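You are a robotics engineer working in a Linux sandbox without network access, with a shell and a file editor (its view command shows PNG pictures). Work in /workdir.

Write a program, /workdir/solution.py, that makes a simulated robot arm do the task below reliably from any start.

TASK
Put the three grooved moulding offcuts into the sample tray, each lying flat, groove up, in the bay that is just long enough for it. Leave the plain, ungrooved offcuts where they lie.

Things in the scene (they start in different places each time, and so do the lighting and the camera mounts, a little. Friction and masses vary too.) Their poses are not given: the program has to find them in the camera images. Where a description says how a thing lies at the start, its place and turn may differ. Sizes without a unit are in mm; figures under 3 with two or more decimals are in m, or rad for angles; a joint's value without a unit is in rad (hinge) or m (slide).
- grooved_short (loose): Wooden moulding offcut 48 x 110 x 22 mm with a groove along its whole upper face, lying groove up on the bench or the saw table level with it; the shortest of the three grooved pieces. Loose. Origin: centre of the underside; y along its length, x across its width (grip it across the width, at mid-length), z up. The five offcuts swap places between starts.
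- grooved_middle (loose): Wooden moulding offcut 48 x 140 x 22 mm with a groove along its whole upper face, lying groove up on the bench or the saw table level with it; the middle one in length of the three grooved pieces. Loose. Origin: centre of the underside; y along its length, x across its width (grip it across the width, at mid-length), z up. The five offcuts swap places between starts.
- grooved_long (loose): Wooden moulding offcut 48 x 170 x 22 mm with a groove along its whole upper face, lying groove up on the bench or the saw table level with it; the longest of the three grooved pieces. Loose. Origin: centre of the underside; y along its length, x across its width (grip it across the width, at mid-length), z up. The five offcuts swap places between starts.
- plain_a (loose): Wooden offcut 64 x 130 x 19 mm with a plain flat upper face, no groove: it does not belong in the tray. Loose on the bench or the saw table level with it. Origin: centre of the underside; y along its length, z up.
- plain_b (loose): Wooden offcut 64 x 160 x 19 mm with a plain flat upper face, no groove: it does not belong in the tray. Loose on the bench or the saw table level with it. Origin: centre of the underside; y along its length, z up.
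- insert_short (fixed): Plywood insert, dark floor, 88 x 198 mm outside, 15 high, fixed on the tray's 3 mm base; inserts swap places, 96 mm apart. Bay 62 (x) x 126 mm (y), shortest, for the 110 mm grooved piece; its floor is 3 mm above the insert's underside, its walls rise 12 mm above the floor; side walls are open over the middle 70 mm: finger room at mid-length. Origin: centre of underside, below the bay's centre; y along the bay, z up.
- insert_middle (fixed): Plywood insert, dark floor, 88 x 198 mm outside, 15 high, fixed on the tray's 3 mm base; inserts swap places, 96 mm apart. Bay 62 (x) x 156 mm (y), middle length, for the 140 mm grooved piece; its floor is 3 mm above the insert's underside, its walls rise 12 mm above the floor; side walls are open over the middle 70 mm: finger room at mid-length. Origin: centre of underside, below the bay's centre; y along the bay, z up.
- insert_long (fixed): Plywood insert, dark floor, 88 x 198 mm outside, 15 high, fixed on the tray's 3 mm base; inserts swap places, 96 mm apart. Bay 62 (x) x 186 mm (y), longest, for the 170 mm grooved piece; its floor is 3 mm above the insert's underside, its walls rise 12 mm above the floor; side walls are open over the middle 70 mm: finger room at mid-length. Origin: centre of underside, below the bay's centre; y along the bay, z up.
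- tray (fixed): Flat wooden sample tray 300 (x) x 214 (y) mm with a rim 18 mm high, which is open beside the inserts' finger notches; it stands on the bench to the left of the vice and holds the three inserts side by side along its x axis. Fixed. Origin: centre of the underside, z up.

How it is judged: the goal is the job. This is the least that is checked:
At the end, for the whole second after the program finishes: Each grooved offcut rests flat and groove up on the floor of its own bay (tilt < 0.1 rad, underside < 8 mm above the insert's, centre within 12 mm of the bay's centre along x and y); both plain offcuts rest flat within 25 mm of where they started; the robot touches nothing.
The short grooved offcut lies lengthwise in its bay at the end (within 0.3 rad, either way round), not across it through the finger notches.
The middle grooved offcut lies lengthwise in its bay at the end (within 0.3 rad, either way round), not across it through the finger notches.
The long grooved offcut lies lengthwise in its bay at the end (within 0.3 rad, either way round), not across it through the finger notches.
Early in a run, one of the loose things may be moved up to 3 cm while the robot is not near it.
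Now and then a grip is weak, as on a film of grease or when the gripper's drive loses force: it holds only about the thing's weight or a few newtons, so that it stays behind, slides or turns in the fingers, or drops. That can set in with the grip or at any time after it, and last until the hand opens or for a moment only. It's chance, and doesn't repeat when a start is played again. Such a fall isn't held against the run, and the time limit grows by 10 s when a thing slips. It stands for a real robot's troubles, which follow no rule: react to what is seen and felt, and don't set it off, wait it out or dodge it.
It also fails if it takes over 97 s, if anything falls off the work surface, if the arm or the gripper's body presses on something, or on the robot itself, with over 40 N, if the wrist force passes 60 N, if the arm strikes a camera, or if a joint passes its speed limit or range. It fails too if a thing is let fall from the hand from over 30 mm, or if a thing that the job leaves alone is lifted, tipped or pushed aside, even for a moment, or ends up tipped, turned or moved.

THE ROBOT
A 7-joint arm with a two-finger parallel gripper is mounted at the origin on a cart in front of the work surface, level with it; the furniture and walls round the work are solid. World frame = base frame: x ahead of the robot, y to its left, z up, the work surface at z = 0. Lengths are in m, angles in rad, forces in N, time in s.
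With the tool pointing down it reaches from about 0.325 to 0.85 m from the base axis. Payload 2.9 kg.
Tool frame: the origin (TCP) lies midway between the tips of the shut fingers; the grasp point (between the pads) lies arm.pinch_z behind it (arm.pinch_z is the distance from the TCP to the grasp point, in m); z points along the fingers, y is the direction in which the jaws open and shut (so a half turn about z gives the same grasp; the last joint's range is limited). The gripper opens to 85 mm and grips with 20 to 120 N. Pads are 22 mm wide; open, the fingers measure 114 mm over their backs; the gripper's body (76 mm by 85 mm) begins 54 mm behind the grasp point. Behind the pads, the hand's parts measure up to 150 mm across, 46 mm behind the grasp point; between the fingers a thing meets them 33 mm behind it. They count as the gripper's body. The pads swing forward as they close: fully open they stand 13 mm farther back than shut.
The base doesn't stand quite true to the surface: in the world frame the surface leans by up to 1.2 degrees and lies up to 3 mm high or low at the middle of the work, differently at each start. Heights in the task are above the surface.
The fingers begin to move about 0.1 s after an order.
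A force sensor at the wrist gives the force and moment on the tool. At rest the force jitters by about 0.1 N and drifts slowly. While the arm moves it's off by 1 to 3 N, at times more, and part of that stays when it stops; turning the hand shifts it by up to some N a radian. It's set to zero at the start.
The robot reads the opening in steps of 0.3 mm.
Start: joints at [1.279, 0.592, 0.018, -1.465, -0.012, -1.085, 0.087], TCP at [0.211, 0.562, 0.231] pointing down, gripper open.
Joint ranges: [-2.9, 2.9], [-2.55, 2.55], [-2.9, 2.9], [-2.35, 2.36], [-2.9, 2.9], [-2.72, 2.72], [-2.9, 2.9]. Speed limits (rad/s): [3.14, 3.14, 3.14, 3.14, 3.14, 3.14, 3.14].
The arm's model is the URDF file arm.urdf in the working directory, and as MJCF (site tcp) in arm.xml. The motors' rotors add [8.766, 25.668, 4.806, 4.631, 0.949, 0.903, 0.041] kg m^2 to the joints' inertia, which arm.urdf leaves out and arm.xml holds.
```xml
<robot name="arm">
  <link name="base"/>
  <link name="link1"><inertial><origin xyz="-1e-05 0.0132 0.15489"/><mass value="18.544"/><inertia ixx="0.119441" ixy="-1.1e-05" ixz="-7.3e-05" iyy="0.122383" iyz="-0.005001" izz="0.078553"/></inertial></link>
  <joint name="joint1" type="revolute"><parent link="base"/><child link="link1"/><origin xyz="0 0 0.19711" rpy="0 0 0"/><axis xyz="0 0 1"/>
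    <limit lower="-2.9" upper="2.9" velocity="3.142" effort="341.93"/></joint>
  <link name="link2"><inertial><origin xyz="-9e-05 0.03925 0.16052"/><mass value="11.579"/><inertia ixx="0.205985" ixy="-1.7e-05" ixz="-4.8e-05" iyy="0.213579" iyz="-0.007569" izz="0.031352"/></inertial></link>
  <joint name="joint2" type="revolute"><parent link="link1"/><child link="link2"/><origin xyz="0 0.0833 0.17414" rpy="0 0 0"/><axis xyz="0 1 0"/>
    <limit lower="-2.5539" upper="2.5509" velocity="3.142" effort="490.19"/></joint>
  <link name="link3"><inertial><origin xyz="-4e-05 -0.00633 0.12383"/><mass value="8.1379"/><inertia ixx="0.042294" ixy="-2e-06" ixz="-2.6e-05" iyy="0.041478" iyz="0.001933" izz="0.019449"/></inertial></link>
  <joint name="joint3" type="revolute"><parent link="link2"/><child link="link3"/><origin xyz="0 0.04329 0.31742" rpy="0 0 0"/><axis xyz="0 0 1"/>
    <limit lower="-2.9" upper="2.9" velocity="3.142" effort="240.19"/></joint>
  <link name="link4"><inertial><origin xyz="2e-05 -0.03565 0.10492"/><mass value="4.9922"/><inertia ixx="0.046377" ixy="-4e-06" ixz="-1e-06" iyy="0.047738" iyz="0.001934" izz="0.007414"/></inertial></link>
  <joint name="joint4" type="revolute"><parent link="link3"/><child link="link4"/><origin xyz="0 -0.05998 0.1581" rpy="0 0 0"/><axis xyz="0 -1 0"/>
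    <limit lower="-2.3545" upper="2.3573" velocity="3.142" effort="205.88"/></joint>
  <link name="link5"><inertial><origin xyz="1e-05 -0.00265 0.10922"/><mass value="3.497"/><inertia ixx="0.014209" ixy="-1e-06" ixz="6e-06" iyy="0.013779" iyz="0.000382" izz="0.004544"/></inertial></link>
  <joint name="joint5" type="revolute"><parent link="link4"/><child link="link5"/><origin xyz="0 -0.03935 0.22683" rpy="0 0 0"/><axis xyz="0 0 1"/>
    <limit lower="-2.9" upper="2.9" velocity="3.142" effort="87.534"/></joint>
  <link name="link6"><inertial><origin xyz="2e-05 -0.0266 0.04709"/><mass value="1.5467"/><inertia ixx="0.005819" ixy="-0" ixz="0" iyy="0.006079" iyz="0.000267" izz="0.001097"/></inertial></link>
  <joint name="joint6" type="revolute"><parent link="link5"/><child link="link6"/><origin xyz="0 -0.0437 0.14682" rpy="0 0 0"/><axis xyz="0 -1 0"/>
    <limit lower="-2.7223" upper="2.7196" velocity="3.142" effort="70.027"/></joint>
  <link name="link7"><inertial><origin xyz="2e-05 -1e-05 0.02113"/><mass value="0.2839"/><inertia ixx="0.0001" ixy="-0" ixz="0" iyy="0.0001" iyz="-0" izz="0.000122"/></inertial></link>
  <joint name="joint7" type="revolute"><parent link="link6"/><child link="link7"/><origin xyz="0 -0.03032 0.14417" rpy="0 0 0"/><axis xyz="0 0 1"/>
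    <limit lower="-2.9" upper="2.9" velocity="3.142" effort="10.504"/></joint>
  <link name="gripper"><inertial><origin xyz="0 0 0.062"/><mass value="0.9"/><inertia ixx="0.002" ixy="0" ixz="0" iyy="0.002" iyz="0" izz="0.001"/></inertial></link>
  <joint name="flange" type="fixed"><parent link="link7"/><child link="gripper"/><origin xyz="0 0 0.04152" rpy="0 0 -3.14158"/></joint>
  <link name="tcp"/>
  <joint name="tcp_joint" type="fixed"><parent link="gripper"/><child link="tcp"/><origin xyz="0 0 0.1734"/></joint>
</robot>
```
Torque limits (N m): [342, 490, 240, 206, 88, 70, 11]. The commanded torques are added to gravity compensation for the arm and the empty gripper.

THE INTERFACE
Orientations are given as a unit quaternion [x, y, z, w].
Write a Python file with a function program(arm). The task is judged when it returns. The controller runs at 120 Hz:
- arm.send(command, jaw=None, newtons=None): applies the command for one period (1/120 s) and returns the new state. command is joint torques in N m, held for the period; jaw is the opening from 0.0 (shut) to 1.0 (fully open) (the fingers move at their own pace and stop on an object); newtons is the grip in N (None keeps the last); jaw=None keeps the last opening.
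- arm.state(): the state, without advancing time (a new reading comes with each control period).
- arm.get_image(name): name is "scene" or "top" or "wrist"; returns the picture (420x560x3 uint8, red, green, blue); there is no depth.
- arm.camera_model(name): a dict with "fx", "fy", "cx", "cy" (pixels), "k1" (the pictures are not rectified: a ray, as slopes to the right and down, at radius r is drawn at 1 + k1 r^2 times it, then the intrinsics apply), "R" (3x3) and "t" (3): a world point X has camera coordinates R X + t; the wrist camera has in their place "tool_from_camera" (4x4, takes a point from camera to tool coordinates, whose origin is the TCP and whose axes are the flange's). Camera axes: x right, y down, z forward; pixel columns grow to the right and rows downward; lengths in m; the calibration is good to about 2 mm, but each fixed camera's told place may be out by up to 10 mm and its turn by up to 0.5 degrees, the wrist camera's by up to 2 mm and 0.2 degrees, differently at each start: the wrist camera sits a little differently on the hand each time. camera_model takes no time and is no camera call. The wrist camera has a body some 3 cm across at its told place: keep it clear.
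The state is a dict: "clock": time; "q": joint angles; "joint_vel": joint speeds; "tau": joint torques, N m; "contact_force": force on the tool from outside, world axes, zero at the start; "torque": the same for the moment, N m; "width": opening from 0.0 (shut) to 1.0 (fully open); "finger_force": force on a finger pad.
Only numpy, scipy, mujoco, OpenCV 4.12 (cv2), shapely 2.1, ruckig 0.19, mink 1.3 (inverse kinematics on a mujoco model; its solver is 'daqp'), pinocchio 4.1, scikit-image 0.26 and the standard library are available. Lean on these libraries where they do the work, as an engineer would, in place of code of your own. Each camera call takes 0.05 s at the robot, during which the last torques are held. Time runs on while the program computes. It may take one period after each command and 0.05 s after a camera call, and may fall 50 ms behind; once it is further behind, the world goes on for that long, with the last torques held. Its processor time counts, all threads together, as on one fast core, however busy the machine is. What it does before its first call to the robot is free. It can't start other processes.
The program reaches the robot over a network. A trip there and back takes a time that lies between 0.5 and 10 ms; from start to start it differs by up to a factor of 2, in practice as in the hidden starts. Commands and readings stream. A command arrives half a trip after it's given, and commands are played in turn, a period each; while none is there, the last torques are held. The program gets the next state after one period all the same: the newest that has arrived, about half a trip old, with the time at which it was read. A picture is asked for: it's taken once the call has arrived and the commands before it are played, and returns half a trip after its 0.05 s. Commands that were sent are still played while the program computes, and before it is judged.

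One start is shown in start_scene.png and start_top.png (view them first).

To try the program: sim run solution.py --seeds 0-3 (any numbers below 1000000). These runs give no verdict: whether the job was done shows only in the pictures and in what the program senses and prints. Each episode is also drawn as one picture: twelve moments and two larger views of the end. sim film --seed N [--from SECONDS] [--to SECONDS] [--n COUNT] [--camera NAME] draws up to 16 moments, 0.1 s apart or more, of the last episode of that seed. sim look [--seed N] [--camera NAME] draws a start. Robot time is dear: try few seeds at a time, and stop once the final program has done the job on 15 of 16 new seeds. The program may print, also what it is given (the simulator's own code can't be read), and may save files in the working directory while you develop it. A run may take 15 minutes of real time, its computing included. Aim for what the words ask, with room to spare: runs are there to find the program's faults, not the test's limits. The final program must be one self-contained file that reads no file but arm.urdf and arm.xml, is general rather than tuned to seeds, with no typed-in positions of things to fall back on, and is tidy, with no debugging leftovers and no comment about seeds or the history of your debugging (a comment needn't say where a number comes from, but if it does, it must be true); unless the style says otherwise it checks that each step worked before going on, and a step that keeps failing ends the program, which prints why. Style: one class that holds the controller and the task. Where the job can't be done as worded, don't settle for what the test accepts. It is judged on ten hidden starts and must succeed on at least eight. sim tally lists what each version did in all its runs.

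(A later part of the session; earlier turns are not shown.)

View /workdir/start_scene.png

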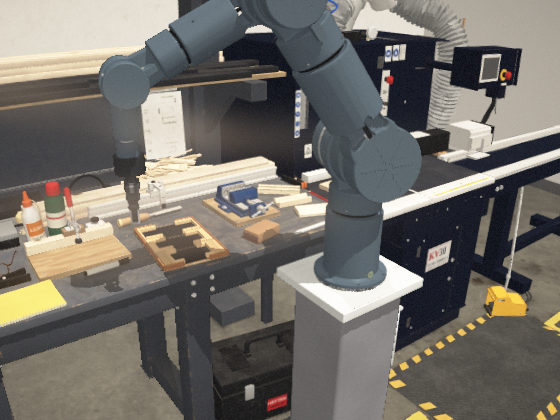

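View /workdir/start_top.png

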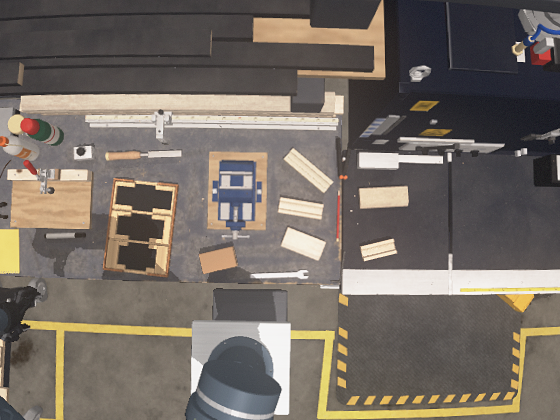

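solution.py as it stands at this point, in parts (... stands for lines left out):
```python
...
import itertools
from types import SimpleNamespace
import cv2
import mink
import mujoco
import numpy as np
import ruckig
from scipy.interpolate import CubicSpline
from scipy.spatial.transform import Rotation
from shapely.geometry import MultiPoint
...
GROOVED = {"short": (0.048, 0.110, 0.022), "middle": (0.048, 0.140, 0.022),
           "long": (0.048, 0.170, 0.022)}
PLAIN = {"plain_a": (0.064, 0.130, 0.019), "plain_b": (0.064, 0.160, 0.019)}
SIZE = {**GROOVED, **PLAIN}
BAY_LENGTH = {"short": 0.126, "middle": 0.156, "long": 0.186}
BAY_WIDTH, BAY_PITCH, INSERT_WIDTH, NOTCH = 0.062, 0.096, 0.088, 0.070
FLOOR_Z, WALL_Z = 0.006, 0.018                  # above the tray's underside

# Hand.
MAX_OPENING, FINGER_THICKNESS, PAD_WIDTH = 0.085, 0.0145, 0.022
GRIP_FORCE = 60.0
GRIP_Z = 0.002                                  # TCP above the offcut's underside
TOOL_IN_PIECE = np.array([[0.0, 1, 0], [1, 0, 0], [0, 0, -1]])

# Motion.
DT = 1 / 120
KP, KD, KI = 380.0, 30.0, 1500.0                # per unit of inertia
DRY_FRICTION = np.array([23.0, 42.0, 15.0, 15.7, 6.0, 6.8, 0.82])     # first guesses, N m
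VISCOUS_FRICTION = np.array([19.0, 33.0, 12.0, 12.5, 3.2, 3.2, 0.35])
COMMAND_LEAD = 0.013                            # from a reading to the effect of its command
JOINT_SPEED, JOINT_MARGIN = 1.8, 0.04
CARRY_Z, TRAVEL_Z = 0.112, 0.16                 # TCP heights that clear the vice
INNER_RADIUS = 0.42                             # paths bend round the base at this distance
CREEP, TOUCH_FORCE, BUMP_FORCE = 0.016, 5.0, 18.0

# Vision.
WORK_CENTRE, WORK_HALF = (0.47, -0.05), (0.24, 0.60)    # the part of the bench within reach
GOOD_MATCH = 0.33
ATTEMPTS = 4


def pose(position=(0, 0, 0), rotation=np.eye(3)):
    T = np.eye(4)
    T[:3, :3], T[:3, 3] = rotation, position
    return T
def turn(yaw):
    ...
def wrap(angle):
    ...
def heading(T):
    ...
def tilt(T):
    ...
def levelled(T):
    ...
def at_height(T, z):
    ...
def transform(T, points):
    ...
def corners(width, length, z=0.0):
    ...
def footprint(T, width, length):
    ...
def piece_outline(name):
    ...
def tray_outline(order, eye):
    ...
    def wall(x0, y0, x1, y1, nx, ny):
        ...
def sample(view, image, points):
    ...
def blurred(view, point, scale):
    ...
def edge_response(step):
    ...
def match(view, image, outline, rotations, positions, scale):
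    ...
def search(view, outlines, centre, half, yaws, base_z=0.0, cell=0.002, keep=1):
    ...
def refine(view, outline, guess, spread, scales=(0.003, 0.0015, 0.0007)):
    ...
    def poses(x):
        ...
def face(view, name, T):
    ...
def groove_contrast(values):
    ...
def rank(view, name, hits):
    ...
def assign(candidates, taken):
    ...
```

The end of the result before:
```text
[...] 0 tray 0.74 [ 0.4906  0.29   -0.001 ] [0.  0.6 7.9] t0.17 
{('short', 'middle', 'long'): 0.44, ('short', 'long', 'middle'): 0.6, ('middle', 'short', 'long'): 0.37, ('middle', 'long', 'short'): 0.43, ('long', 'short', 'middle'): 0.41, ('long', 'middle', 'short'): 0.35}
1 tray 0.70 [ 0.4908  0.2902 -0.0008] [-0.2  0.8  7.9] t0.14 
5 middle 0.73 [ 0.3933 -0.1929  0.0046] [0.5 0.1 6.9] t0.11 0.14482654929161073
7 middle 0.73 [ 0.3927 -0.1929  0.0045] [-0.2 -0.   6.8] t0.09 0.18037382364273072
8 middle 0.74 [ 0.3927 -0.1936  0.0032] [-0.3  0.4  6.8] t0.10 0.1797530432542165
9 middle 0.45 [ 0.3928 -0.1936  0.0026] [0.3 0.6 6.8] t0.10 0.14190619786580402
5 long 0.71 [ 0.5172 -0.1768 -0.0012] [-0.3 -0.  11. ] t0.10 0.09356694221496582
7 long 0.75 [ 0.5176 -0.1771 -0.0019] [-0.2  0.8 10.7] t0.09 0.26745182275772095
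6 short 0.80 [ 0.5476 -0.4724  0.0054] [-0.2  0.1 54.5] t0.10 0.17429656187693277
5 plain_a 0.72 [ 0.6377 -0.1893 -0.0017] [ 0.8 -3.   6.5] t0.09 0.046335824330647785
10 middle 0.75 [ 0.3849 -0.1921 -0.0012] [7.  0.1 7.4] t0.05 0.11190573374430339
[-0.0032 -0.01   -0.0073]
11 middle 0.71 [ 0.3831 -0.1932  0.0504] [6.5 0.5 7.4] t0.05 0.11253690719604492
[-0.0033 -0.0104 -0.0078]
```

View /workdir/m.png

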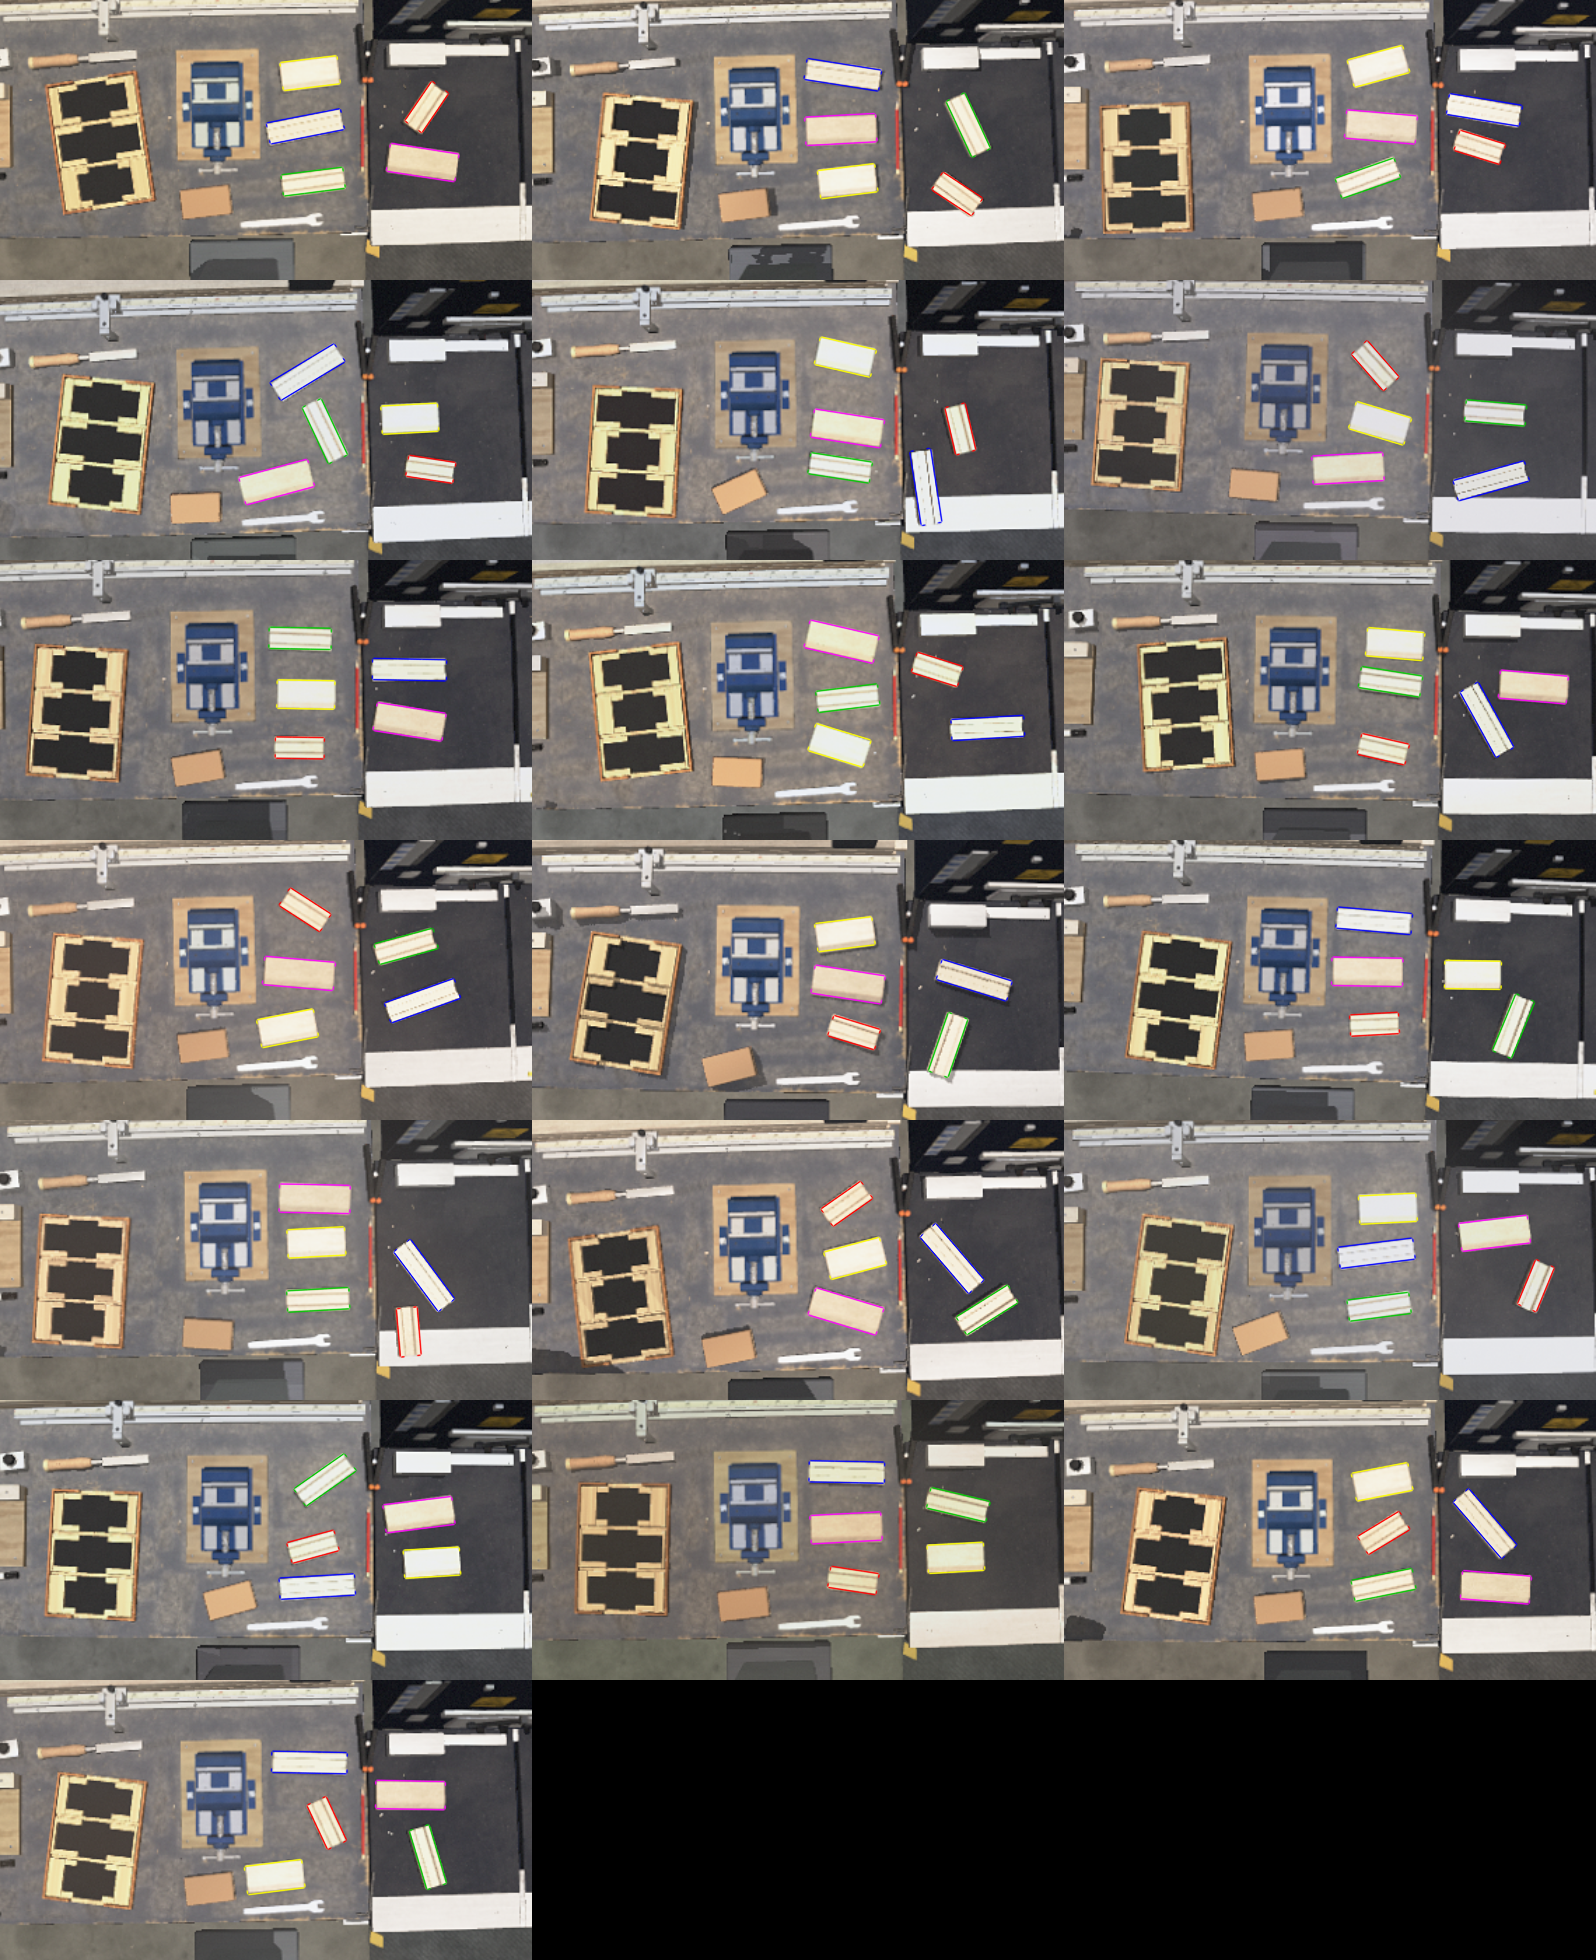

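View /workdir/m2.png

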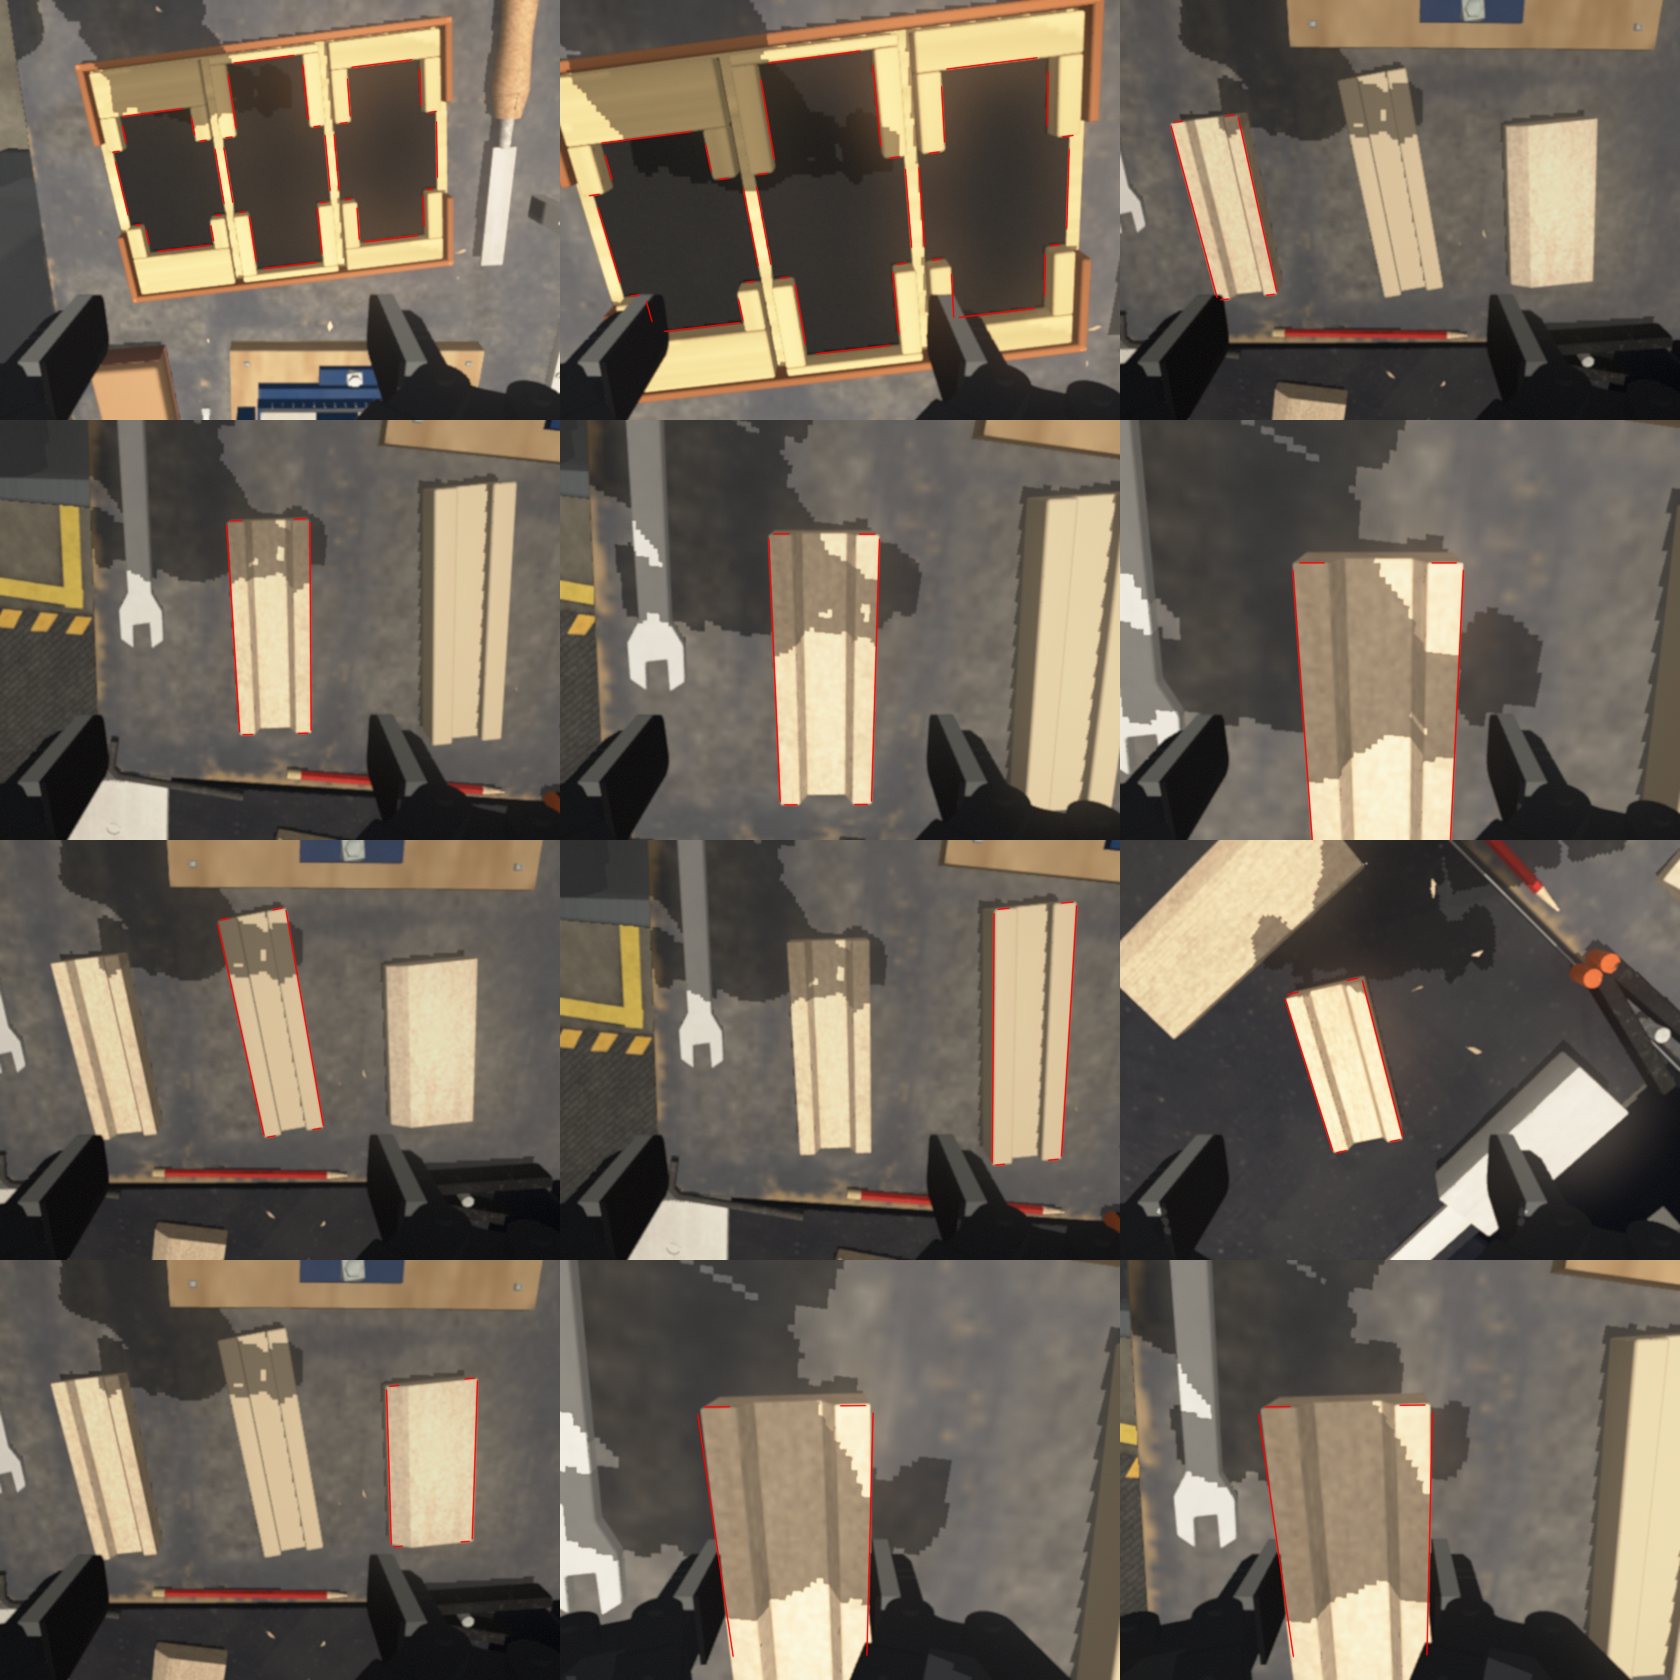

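```bash
cd /workdir; python3 - <<'E'
s=open('solution.py').read()
s=s.replace("GRIP_Z = 0.002 ","GRIP_Z = 0.001 ")
s=s.replace("CARRY_Z, TRAVEL_Z = 0.112, 0.16                 # TCP heights that clear the vice","CARRY_Z = 0.112                                 # an underside at this height clears the vice\nFAR_LOOK, CLOSE_LOOK = 0.16, 0.10               # TCP above the thing looked at")
s=s.replace("GOOD_MATCH = 0.33\nATTEMPTS = 4","""GOOD_MATCH, CLEARLY_BETTER, GROOVE_SEEN = 0.38, 0.06, 0.025
LYING_FLAT = (0.003, 0.003, 0.007, 0.010, 0.010, 0.02)  # doubts about a pose, for refine()
LYING_ANYHOW = (0.005, 0.008, 0.012, 0.15, 0.20, 0.05)
HELD_FIRMLY = (0.003, 0.002, 0.0015, 0.003, 0.003, 0.01)
HELD_LOOSELY = (0.002, 0.012, 0.007, 0.25, 0.005, 0.01)

ATTEMPTS = 4""")
s+='''

def fit(view, outline, guess, usual, unusual):
    """Refine a pose within its `usual` doubt, unless the `unusual` one fits clearly better."""
    score, T = refine(view, outline, guess, usual)
    wide_score, wide_T = refine(view, outline, guess, unusual)
    return (wide_score, wide_T) if wide_score > score + CLEARLY_BETTER else (score, T)


def tool_over(T, x=0.0, y=0.0, z=0.0):
    """The tool pose at (x, y, z) of an offcut's frame, with the camera towards its +y end."""
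    return T @ pose((x, y, z), TOOL_IN_PIECE)


def bearing(T):
    """A tool's heading counted from the arm's own direction: about minus the last joint."""
    return wrap(heading(T) - np.arctan2(T[1, 3], T[0, 3]))


def handy_way_round(T):
    """Of an offcut's two equivalent frames, the one that keeps the last joint mid-range."""
    return min((T, T @ pose(rotation=turn(np.pi))),
               key=lambda P: abs(bearing(tool_over(P)) - 0.8))


def raised(T, height):
    return pose((0, 0, height)) @ T


class OffcutSorter:
    """The torque controller and the task."""

    def __init__(self, arm):
        cv2.setNumThreads(1)
        self.model = mujoco.MjModel.from_xml_path("arm.xml")
        self.model.opt.gravity[:] = 0               # the robot compensates for it
        self.model.opt.disableflags |= mujoco.mjtDisableBit.mjDSBL_CONSTRAINT
        self.data = mujoco.MjData(self.model)
        self.configuration = mink.Configuration(self.model)
        self.tool_task = mink.FrameTask("tcp", "site", position_cost=1.0, orientation_cost=0.5)
        self.elbow_task = mink.PostureTask(self.model, cost=np.array([0, 0, 0.1, 0, 0.005, 0, 0]))
        self.elbow_task.set_target(np.zeros(7))
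        self.friction = DRY_FRICTION.copy()
        self.integral = np.zeros(7)
        self.opening = MAX_OPENING
        self.holding = False
        self.poses = {}                             # where each offcut is believed to be
        self.bays = {}
        self.astray = set()                         # offcuts that left the hand unasked
        self.arm = arm
        self.cameras = {name: arm.camera_model(name) for name in ("top", "wrist")}
        self.state = arm.state()
        self.home = self.tool()

    def say(self, text):
        print(f"{self.state['clock']:5.1f} s  {text}")

    # Control

    def tool(self):
        self.data.qpos[:] = self.state["q"]
        mujoco.mj_kinematics(self.model, self.data)
        return pose(self.data.site_xpos[0], self.data.site_xmat[0].reshape(3, 3))

    def inverse_dynamics(self, q, velocity, acceleration):
        self.data.qpos[:], self.data.qvel[:], self.data.qacc[:] = q, velocity, acceleration
        mujoco.mj_inverse(self.model, self.data)
        return self.data.qfrc_inverse.copy()

    def send(self, torque):
        self.state = self.arm.send(torque, self.opening / MAX_OPENING, GRIP_FORCE)

    def rest(self, seconds):
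        """Only damp the joints: their dry friction holds the arm, without pressing on anything."""
        self.integral[:] = 0
        for _ in range(round(seconds / DT)):
            braking = np.clip(-0.6 * KD * self.state["joint_vel"], -4, 4)
            self.send(self.inverse_dynamics(self.state["q"], 0, braking))

    def servo(self, now, ahead):
        """One period of computed-torque control; the references are (q, velocity, acceleration)."""
        error = now[0] - self.state["q"]
        self.integral = np.clip(self.integral + KI * DT * error, -4, 4)
        feedback = self.inverse_dynamics(
            ahead[0], 0, KP * error + KD * (now[1] - self.state["joint_vel"]) + self.integral)
        learning = np.sign(now[1]) * (np.abs(now[1]) > 0.05)
        self.friction = np.clip(self.friction + 2.0 * DT * feedback * learning,
                                0.4 * DRY_FRICTION, 1.8 * DRY_FRICTION)
        direction = np.clip((ahead[1] + 8.0 * error) / 0.01, -1, 1)
        self.send(self.inverse_dynamics(*ahead) + feedback
                  + self.friction * direction + VISCOUS_FRICTION * ahead[1])

    def solve_ik(self, T, q):
        self.configuration.update(q)
        self.tool_task.set_target(mink.SE3.from_matrix(T))
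        for _ in range(20):
            step = mink.solve_ik(self.configuration, [self.tool_task, self.elbow_task], 1.0,
                                 "daqp", damping=1e-7, limits=[])
            self.configuration.integrate_inplace(step / max(1.0, np.abs(step).max() / 0.3), 1.0)
            if np.abs(step).max() < 0.003:
                break
        q = self.configuration.q
        missed = np.linalg.norm(self.tool_task.compute_error(self.configuration)[:3]) > 0.001
        if missed or (np.abs(q) > self.model.jnt_range[:, 1] - JOINT_MARGIN).any():
            raise RuntimeError(f"the tool cannot reach {T[:3, 3].round(3)}")
        return q

    def plan(self, goal):
        """Joint angles as a spline over 0..1 for a line to `goal` that keeps off the base."""
        start = self.tool()
        a, b = start[:3, 3], goal[:3, 3]
        inner = min(np.hypot(*a[:2]), np.hypot(*b[:2]), INNER_RADIUS)
        yaw = np.arctan2(b[1], b[0]) - np.arctan2(a[1], a[0]) + bearing(goal) - bearing(start)
        lean = Rotation.from_matrix(start[:3, :3].T @ turn(-yaw) @ goal[:3, :3]).as_rotvec()
        knots = np.linspace(0, 1, 4 + int(np.linalg.norm(b - a) / 0.08))
        q = [self.state["q"]]
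        for s in knots[1:]:
            p = a + s * (b - a)
            p[:2] *= max(1.0, inner / np.hypot(*p[:2]))
            R = turn(s * yaw) @ start[:3, :3] @ Rotation.from_rotvec(s * lean).as_matrix()
            q.append(self.solve_ik(pose(p, R), q[-1]))
        return CubicSpline(knots, q), np.linalg.norm(b - a)

    def move(self, goal, speed=0.5, acceleration=1.2, max_force=BUMP_FORCE):
        """Move the tool to `goal`. Gives "done", "touched", or "lost" if the hand runs empty."""
        path, length = self.plan(goal)
        joint_rate = np.abs(path(np.linspace(0, 1, 30), 1)).max()
        length = max(length, joint_rate * 0.5 / JOINT_SPEED, 1e-4)
        wish, profile = ruckig.InputParameter(1), ruckig.Trajectory(1)
        wish.target_position = [1.0]
        wish.max_velocity = [speed / length]
        wish.max_acceleration = [acceleration / length]
        wish.max_jerk = [8 * acceleration / length]
        ruckig.Ruckig(1).calculate(wish, profile)

        def progress(t):
            return profile.at_time(np.clip(t, 0, profile.duration))

        def reference(t):
            (s,), (ds,), (dds,) = progress(t)
            return path(s), path(s, 1) * ds, path(s, 1) * dds + path(s, 2) * ds * ds

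        self.rest(3 * DT)
        began, force = self.state["clock"] + COMMAND_LEAD, self.state["contact_force"]
        outcome = "done"
        while True:
            t = self.state["clock"] - began
            now = reference(t)
            settled = np.abs(now[0] - self.state["q"]).max() < 0.001
            if t > profile.duration + (0.0 if settled else 0.2):
                break
            if self.felt(force, goal[:3, 3] - self.tool()[:3, 3]) > max_force:
                outcome = "touched"
                break
            if self.holding and not self.has_piece():
                outcome, self.holding = "lost", False
                self.lost_at = self.tool()
                wish.current_position, wish.current_velocity, wish.current_acceleration = progress(t)
                wish.control_interface = ruckig.ControlInterface.Velocity
                ruckig.Ruckig(1).calculate(wish, profile)
                began = self.state["clock"]
                continue
            self.servo(now, reference(t + COMMAND_LEAD))
        self.rest(0.3 if outcome == "touched" and speed > CREEP else 0.05)
        return outcome

    def felt(self, baseline, travel):
        """The outside force since `baseline`, less any relief of a push from below on rising."""
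        change = self.state["contact_force"] - baseline
        if travel[2] > 0:
            return min(np.linalg.norm(change), np.linalg.norm(self.state["contact_force"]))
        return np.linalg.norm(change)

    def go(self, goal, speed=0.5):
        """A move with an empty hand, on which nothing should be met."""
        if self.move(goal, speed) == "touched":
            raise RuntimeError(f"the hand bumped into something at {self.tool()[:3, 3].round(3)}")

    def width(self):
        return self.state["width"] * MAX_OPENING

    def has_piece(self):
        return 0.040 < self.width() < 0.054

    def set_fingers(self, opening):
        """Order an opening and wait until the fingers have stopped."""
        self.opening = opening
        self.rest(0.2)
        for _ in range(20):
            before = self.width()
            self.rest(0.08)
            if abs(self.width() - before) < 0.0004:
                break

    # Seeing

    def look(self, name="wrist"):
        self.rest(0.05)
        self.send(np.zeros(7))
        picture = self.arm.get_image(name)
        self.state = self.arm.state()
        camera = self.cameras[name]
        if name == "wrist":
            to_world = self.tool() @ camera["tool_from_camera"]
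        else:
            to_world = np.linalg.inv(pose(camera["t"], camera["R"]))
        return SimpleNamespace(camera=camera, from_world=np.linalg.inv(to_world),
                               eye=to_world[:3, 3], image=np.sqrt(picture.astype(np.float32) / 255))

    def footprints(self, but):
        return [footprint(T, *SIZE[name][:2]) for name, T in self.poses.items() if name != but]

    def overview(self, outlines):
        view = self.look("top")
        yaws = np.radians(np.arange(-90, 90, 4))
        return view, search(view, outlines, WORK_CENTRE, WORK_HALF, yaws, cell=0.003, keep=6)

    def survey(self):
        """Find the offcuts and the tray from above; gives the tray's rough pose."""
        outlines = {name: piece_outline(name) for name in SIZE}
        outlines["tray"] = tray_outline(None, eye=(0, 0, 1))
        for _ in range(ATTEMPTS):
            view, hits = self.overview(outlines)
            score, tray = hits["tray"][0]
            candidates = [c for name in SIZE for c in rank(view, name, hits[name][:80])]
            self.poses = assign(candidates, [footprint(tray, 3 * BAY_PITCH, 0.2)])
            if score > GOOD_MATCH and set(GROOVED) <= set(self.poses):
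                return tray
        raise RuntimeError("the top camera does not show the tray and three grooved offcuts")

    def measure_tray(self, tray):
        """Find which insert is where and the pose of each bay's floor."""
        tray = handy_way_round(tray)
        for attempt in range(ATTEMPTS):
            self.go(tool_over(tray, y=-0.015 * attempt, z=0.21 + 0.01 * attempt))
            view = self.look()
            eye = transform(np.linalg.inv(tray), view.eye)
            outlines = {order: tray_outline(order, eye) for order in itertools.permutations(GROOVED)}
            yaws = heading(tray) + np.radians(np.arange(-6, 7, 2))
            hits = search(view, outlines, tray[:2, 3], (0.035, 0.035), yaws)
            second, order = sorted(hits, key=lambda o: hits[o][0][0])[-2:]
            score, T = refine(view, outlines[order], hits[order][0][1], LYING_FLAT)
            if score > GOOD_MATCH and hits[order][0][0] > hits[second][0][0] + CLEARLY_BETTER:
                for k, name in enumerate(order):
                    self.bays[name] = levelled(T @ pose(((k - 1) * BAY_PITCH, 0, FLOOR_Z)))
                self.say(f"tray at {T[:3, 3].round(3)}, bays {', '.join(order)}")
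                return
        raise RuntimeError("the wrist camera cannot tell the tray's bays apart")

    def find_near(self, view, name, radius):
        """(score, pose) of an offcut lying about where it is believed to be."""
        T, outline = self.poses[name], piece_outline(name)
        yaws = heading(T) + np.radians(np.arange(-24, 25, 3))
        hits = search(view, {name: outline}, T[:2, 3], (radius, radius), yaws, T[2, 3])
        return refine(view, outline, hits[name][0][1], LYING_FLAT)

    def find_fallen(self, view, name):
        """(score, pose) of an offcut anywhere in view: on the bench or leaning on something."""
        outline, others = piece_outline(name), self.footprints(but=name)
        yaws = np.radians(np.arange(-90, 90, 5))
        hits = []
        for z in (0.003, 0.02, 0.045, 0.075):
            hits += search(view, {name: outline}, self.poses[name][:2, 3], (0.14, 0.14), yaws, z,
                           cell=0.0025, keep=3)[name][:15]
        fits, tried = [(0.0, self.poses[name])], []
        for _, T in sorted(hits, key=lambda hit: -hit[0]):
            area = footprint(T, *SIZE[name][:2])
            is_other = any(area.intersection(other).area > 0.6 * min(area.area, other.area)
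                           for other in others)
            if len(tried) < 6 and not is_other and all(np.abs(T - P).max() > 0.06 for P in tried):
                tried.append(T)
                fits.append(fit(view, outline, T, LYING_FLAT, LYING_ANYHOW))
        return max(fits, key=lambda hit: hit[0] * self.is_grooved(view, name, *hit))

    @staticmethod
    def is_grooved(view, name, score, T):
        return score > GOOD_MATCH and groove_contrast(face(view, name, T)) > GROOVE_SEEN

    def look_from_afar(self, name):
        """Update the pose of an offcut and of its neighbours; False if it is not in view."""
        T = self.poses[name] = handy_way_round(levelled(self.poses[name]))
        astray = name in self.astray
        if astray:
            station = at_height(tool_over(T), 0.25)
            station[0, 3] = np.clip(station[0, 3], 0.35, 0.60)      # clear of the timber rack
        else:
            station = tool_over(T, z=FAR_LOOK)
        self.go(station)
        view = self.look()
        score, T = self.find_fallen(view, name) if astray else self.find_near(view, name, 0.05)
        if not self.is_grooved(view, name, score, T):
            return False
        self.poses[name] = handy_way_round(T) if astray else T
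        reach = footprint(T, 0.19, 0.12)
        for other in set(self.poses) - {name}:
            if reach.intersects(footprint(self.poses[other], *SIZE[other][:2])):
                score, T = self.find_near(view, other, 0.04)
                if score > GOOD_MATCH:
                    self.poses[other] = T
        return True

    def look_closely(self, name):
        """Measure an offcut from over its end, where none of its side faces shows."""
        T, outline = self.poses[name], piece_outline(name)
        camera = self.cameras["wrist"]["tool_from_camera"][:3, 3]
        station = tool_over(levelled(T), -camera[1], SIZE[name][1] / 2 - 0.008 - camera[0], CLOSE_LOOK)
        self.go(at_height(station, max(station[2, 3], CLOSE_LOOK)))
        view = self.look()
        score, T = fit(view, outline, T, LYING_FLAT, LYING_ANYHOW)
        if not self.is_grooved(view, name, score, T):
            return False
        self.poses[name] = T
        return True

    def look_from_above(self, name, wrong_places):
        """Take the arm out of the top camera's way and search the whole bench for an offcut."""
        self.go(self.home)
        view, hits = self.overview({name: piece_outline(name)})
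        self.poses.update(assign(rank(view, name, hits[name][:120]),
                                 self.footprints(but=name) + wrong_places))

    def locate(self, name):
        """Measure where an offcut lies, widening the search until it is seen groove up."""
        wrong_places = []
        for _ in range(ATTEMPTS):
            if self.look_from_afar(name) and self.look_closely(name):
                self.astray.discard(name)
                return
            self.say(f"{name} is not where it was expected")
            if name in self.astray:
                self.go(at_height(self.tool(), 0.25))
                self.look_from_above(name, wrong_places)
                wrong_places.append(footprint(self.poses[name], *SIZE[name][:2]))
            self.astray.add(name)
        raise RuntimeError(f"the {name} offcut is nowhere to be seen lying groove up")

    def look_in_hand(self, name, held):
        """The offcut's pose in the tool frame, and whether it has slipped from `held`."""
        view, outline = self.look(), piece_outline(name)
        expected = self.tool() @ held
        score, T = fit(view, outline[outline[:, 3] > 0], expected, HELD_FIRMLY, HELD_LOOSELY)
        change = np.linalg.inv(expected) @ T
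        slipped = np.linalg.norm(change[1:3, 3]) > 0.007 or tilt(change) > 0.12
        return (held @ change if score > GOOD_MATCH else held), slipped or score <= GOOD_MATCH

    # Handling

    def choose_grip(self, name):
        """The shift along the offcut and the opening that keep the fingers off its neighbours."""
        def clearance(grip):
            shift, opening = grip
            fingers = footprint(self.poses[name] @ pose((0, shift, 0)),
                                opening + 2 * FINGER_THICKNESS, PAD_WIDTH + 0.006)
            return min([0.005] + [fingers.distance(other) - fingers.intersection(other).area / 0.02
                                  for other in self.footprints(but=name)])

        grips = itertools.product((0.0, -0.008, 0.008, -0.016), (0.068, 0.062, 0.057))
        return max(grips, key=clearance)

    def grip(self, name):
        """Close the fingers on an offcut; gives its pose in the tool frame, or None."""
        T = self.poses[name]
        T = levelled(T) if tilt(T) < 0.06 else T
        shift, self.opening = self.choose_grip(name)
        self.go(tool_over(T, y=shift, z=0.028), speed=0.25)
        self.move(tool_over(T, y=shift, z=GRIP_Z), CREEP, max_force=TOUCH_FORCE)
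        held = np.linalg.inv(self.tool()) @ T
        if held[2, 3] > 0.011:
            self.say(f"the fingers met something on the way down to {name}")
            return None
        self.set_fingers(0.0)
        self.holding = self.has_piece()
        if not self.holding:
            self.say(f"the fingers missed {name}")
        return held if self.holding else None

    def set_down(self, name, held, place):
        """Lower the offcut level on to `place` until it touches; False if it is lost on the way."""
        goal = place @ np.linalg.inv(held)
        outcome = self.move(raised(goal, 0.018), speed=0.2)
        if outcome == "done":
            outcome = self.move(raised(goal, -0.010), CREEP, max_force=TOUCH_FORCE)
        self.poses[name] = self.tool() @ held
        return outcome != "lost"

    def let_go(self):
        """Open the fingers no wider than needed and withdraw upwards."""
        self.holding = False
        self.set_fingers(max(self.opening, 0.062))
        self.go(raised(self.tool(), 0.035), speed=0.2)
        self.opening = MAX_OPENING

    def transfer(self, name, held):
        """Carry a gripped offcut to its bay; False if it has to be found and gripped afresh."""
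        origin, bay = levelled(self.poses[name]), self.bays[name]
        if self.move(raised(self.tool(), 0.025), speed=0.15) != "done":
            return False
        held, slipped = self.look_in_hand(name, held)
        if slipped:
            self.say(f"{name} slipped in the fingers: setting it down again")
            self.set_down(name, held, origin)
            return False
        height = max(CARRY_Z, origin[2, 3] + 0.03)
        for place in (origin, bay):
            if self.move(at_height(place, height) @ np.linalg.inv(held), speed=0.4) != "done":
                return False
        held, slipped = self.look_in_hand(name, held)
        if slipped:
            self.say(f"{name} slipped in the fingers on the way")
        return self.set_down(name, held, bay)

    def is_seated(self, name):
        """Whether the offcut was last seen lying on the floor of its bay."""
        T = np.linalg.inv(self.bays[name]) @ self.poses[name]
        ends = transform(T, corners(*SIZE[name][:2]))
        room = np.array([BAY_WIDTH, BAY_LENGTH[name]]) / 2 + 0.002
        return (np.abs(ends[:, :2]) < room).all() and tilt(T) < 0.07 and T[2, 3] < 0.008

    def put_away(self, name):
        for _ in range(ATTEMPTS):
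            self.locate(name)
            if self.is_seated(name):
                return
            held = self.grip(name)
            delivered = held is not None and self.transfer(name, held)
            if held is not None and not delivered:
                self.after_mishap(name, held)
            self.let_go()
            if delivered and self.look_closely(name) and self.is_seated(name):
                return
        raise RuntimeError(f"the {name} offcut is not in its bay after {ATTEMPTS} attempts")

    def after_mishap(self, name, held):
        """Note where a lost offcut fell; feel for a support under one that is still held."""
        if self.holding:
            self.move(at_height(self.tool(), -0.012), CREEP, max_force=TOUCH_FORCE)
            self.poses[name] = self.tool() @ held
        else:
            self.say(f"{name} left the fingers at {self.lost_at[:3, 3].round(3)}")
            self.poses[name] = at_height(self.lost_at @ held, 0.0)
        self.astray.add(name)

    def run(self):
        self.measure_tray(self.survey())
        for name in sorted(GROOVED, key=lambda n: -self.poses[n][1, 3]):
            self.put_away(name)
            offset = transform(np.linalg.inv(self.bays[name]), self.poses[name][:3, 3])
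            self.say(f"{name} lies in its bay, {(1000 * offset).round(1)} mm off centre")
        self.rest(0.1)


def program(arm):
    sorter = OffcutSorter(arm)
    try:
        sorter.run()
    except RuntimeError as reason:
        sorter.say(f"stopped: {reason}")
        sorter.rest(0.3)
'''
open('solution.py','w').write(s)
E
cat > ls.py <<'E'
from solution import *
import time
np.set_printoptions(precision=4,suppress=True,linewidth=200)
class Arm:
    def __init__(s,delay,fs):
        s.m=mujoco.MjModel.from_xml_path('arm.xml');s.m.opt.gravity[:]=0;s.m.opt.timestep=DT/4;s.m.opt.noslip_iterations=5
        s.m.dof_frictionloss[:]=DRY_FRICTION*fs;s.m.dof_damping[:]=VISCOUS_FRICTION*fs
        s.d=mujoco.MjData(s.m);s.d.qpos[:]=[1.279,.592,.018,-1.465,-.012,-1.085,.087];s.Q=[np.zeros(7)]*delay;s.r=np.random.default_rng(0);s.V=[]
    def camera_model(s,n):return {}
    def state(s):return dict(clock=s.d.time,q=s.d.qpos+s.r.normal(0,3e-5,7),joint_vel=s.d.qvel+s.r.normal(0,1.2e-3,7),contact_force=np.zeros(3),width=1.)
    def send(s,t,*a):
        for k in range(4):
            s.Q.append(t);s.d.qfrc_applied[:]=s.Q.pop(0);mujoco.mj_step(s.m,s.d)
        s.V.append(np.r_[s.d.site_xpos[0],s.d.qvel,t]);return s.state()
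for delay in(2,8):
  for fs in(.6,1,1.4):
    a=Arm(delay,fs);b=OffcutSorter(a);E=[]
    for p,y,v in[((.48,.3,.21),0,.5),((.56,-.45,.16),-2.5,.5),((.56,-.43,.1),-2.5,.5),((.55,-.44,.028),-2.5,.25),((.55,-.44,0),-2.5,CREEP),((.55,-.44,.112),-2.5,.4),((.36,.27,.112),0,.4),((.36,.27,.02),0,.2),((.36,.27,0),0,CREEP),((.36,.27,.1),0,.5),((.37,-.17,.16),0,.5),((.37,-.17,.03),0,.25),((.37,-.17,0),0,CREEP)]:
        G=tool_over(pose(p,turn(y)));n=len(a.V);b.move(G,v);T=b.tool();V=np.array(a.V[n:])
        E.append('%.1f'%(1e3*np.linalg.norm(T[:3,3]-p))+('(lat %.1f vmax %.0f)'%(1e3*np.abs(V[:,:2]-p[:2]).max(),abs(np.diff(V[:,2])).max()*120e3) if v==CREEP else ''))
    print(delay,fs,*E,'t%.1f'%a.d.time,(b.friction/DRY_FRICTION).round(2),abs(np.array(a.V)[:,3:10]).max().round(2),abs(np.array(a.V)[:,10:]).max(0).round())
E
python3 ls.py
```

```text
2 0.6 0.3 0.2 0.2 0.1 0.2(lat 0.4 vmax 17) 0.3 0.2 0.2 0.1(lat 0.2 vmax 17) 0.2 0.4 0.4 0.3(lat 0.6 vmax 17) t19.5 [0.44 0.51 0.85 0.57 0.93 0.53 0.48] 1.36 [ 61. 113.  19.  33.   7.   8.   1.]
2 1 0.2 0.2 0.2 0.1 0.3(lat 0.4 vmax 17) 0.1 0.1 0.2 0.1(lat 0.3 vmax 17) 0.1 0.3 0.2 0.2(lat 0.6 vmax 17) t17.7 [1.01 1.02 1.   1.01 1.   1.   1.  ] 1.39 [ 77. 134.  22.  43.   6.  11.   1.]
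2 1.4 1.2 0.7 0.7 0.5 0.6(lat 0.7 vmax 17) 0.6 0.2 0.5 0.2(lat 0.6 vmax 17) 0.4 0.8 0.7 0.6(lat 0.8 vmax 17) t18.0 [1.65 1.52 1.16 1.45 1.07 1.48 1.53] 1.41 [ 93. 157.  29.  54.   9.  15.   2.]
8 0.6 0.4 0.3 0.5 0.5 0.1(lat 0.3 vmax 19) 0.4 0.4 0.5 0.3(lat 0.4 vmax 19) 0.4 0.3 0.3 0.1(lat 0.6 vmax 18) t19.6 [0.45 0.49 0.84 0.55 0.94 0.52 0.48] 1.36 [ 64. 119.  23.  34.   8.   8.   1.]
8 1 0.1 0.1 0.4 0.4 0.3(lat 0.5 vmax 20) 0.4 0.1 0.4 0.1(lat 0.3 vmax 20) 0.3 0.2 0.3 0.3(lat 0.7 vmax 20) t17.8 [0.99 0.99 0.99 0.99 1.   0.99 0.99] 1.38 [ 80. 138.  24.  43.   7.  12.   1.]
8 1.4 1.0 0.6 0.8 0.6 0.4(lat 0.7 vmax 21) 0.5 0.3 0.5 0.2(lat 0.7 vmax 22) 0.5 0.7 0.7 0.5(lat 0.8 vmax 21) t17.8 [1.63 1.49 1.14 1.42 1.07 1.47 1.52] 1.41 [ 96. 157.  31.  54.   9.  15.   2.]
```

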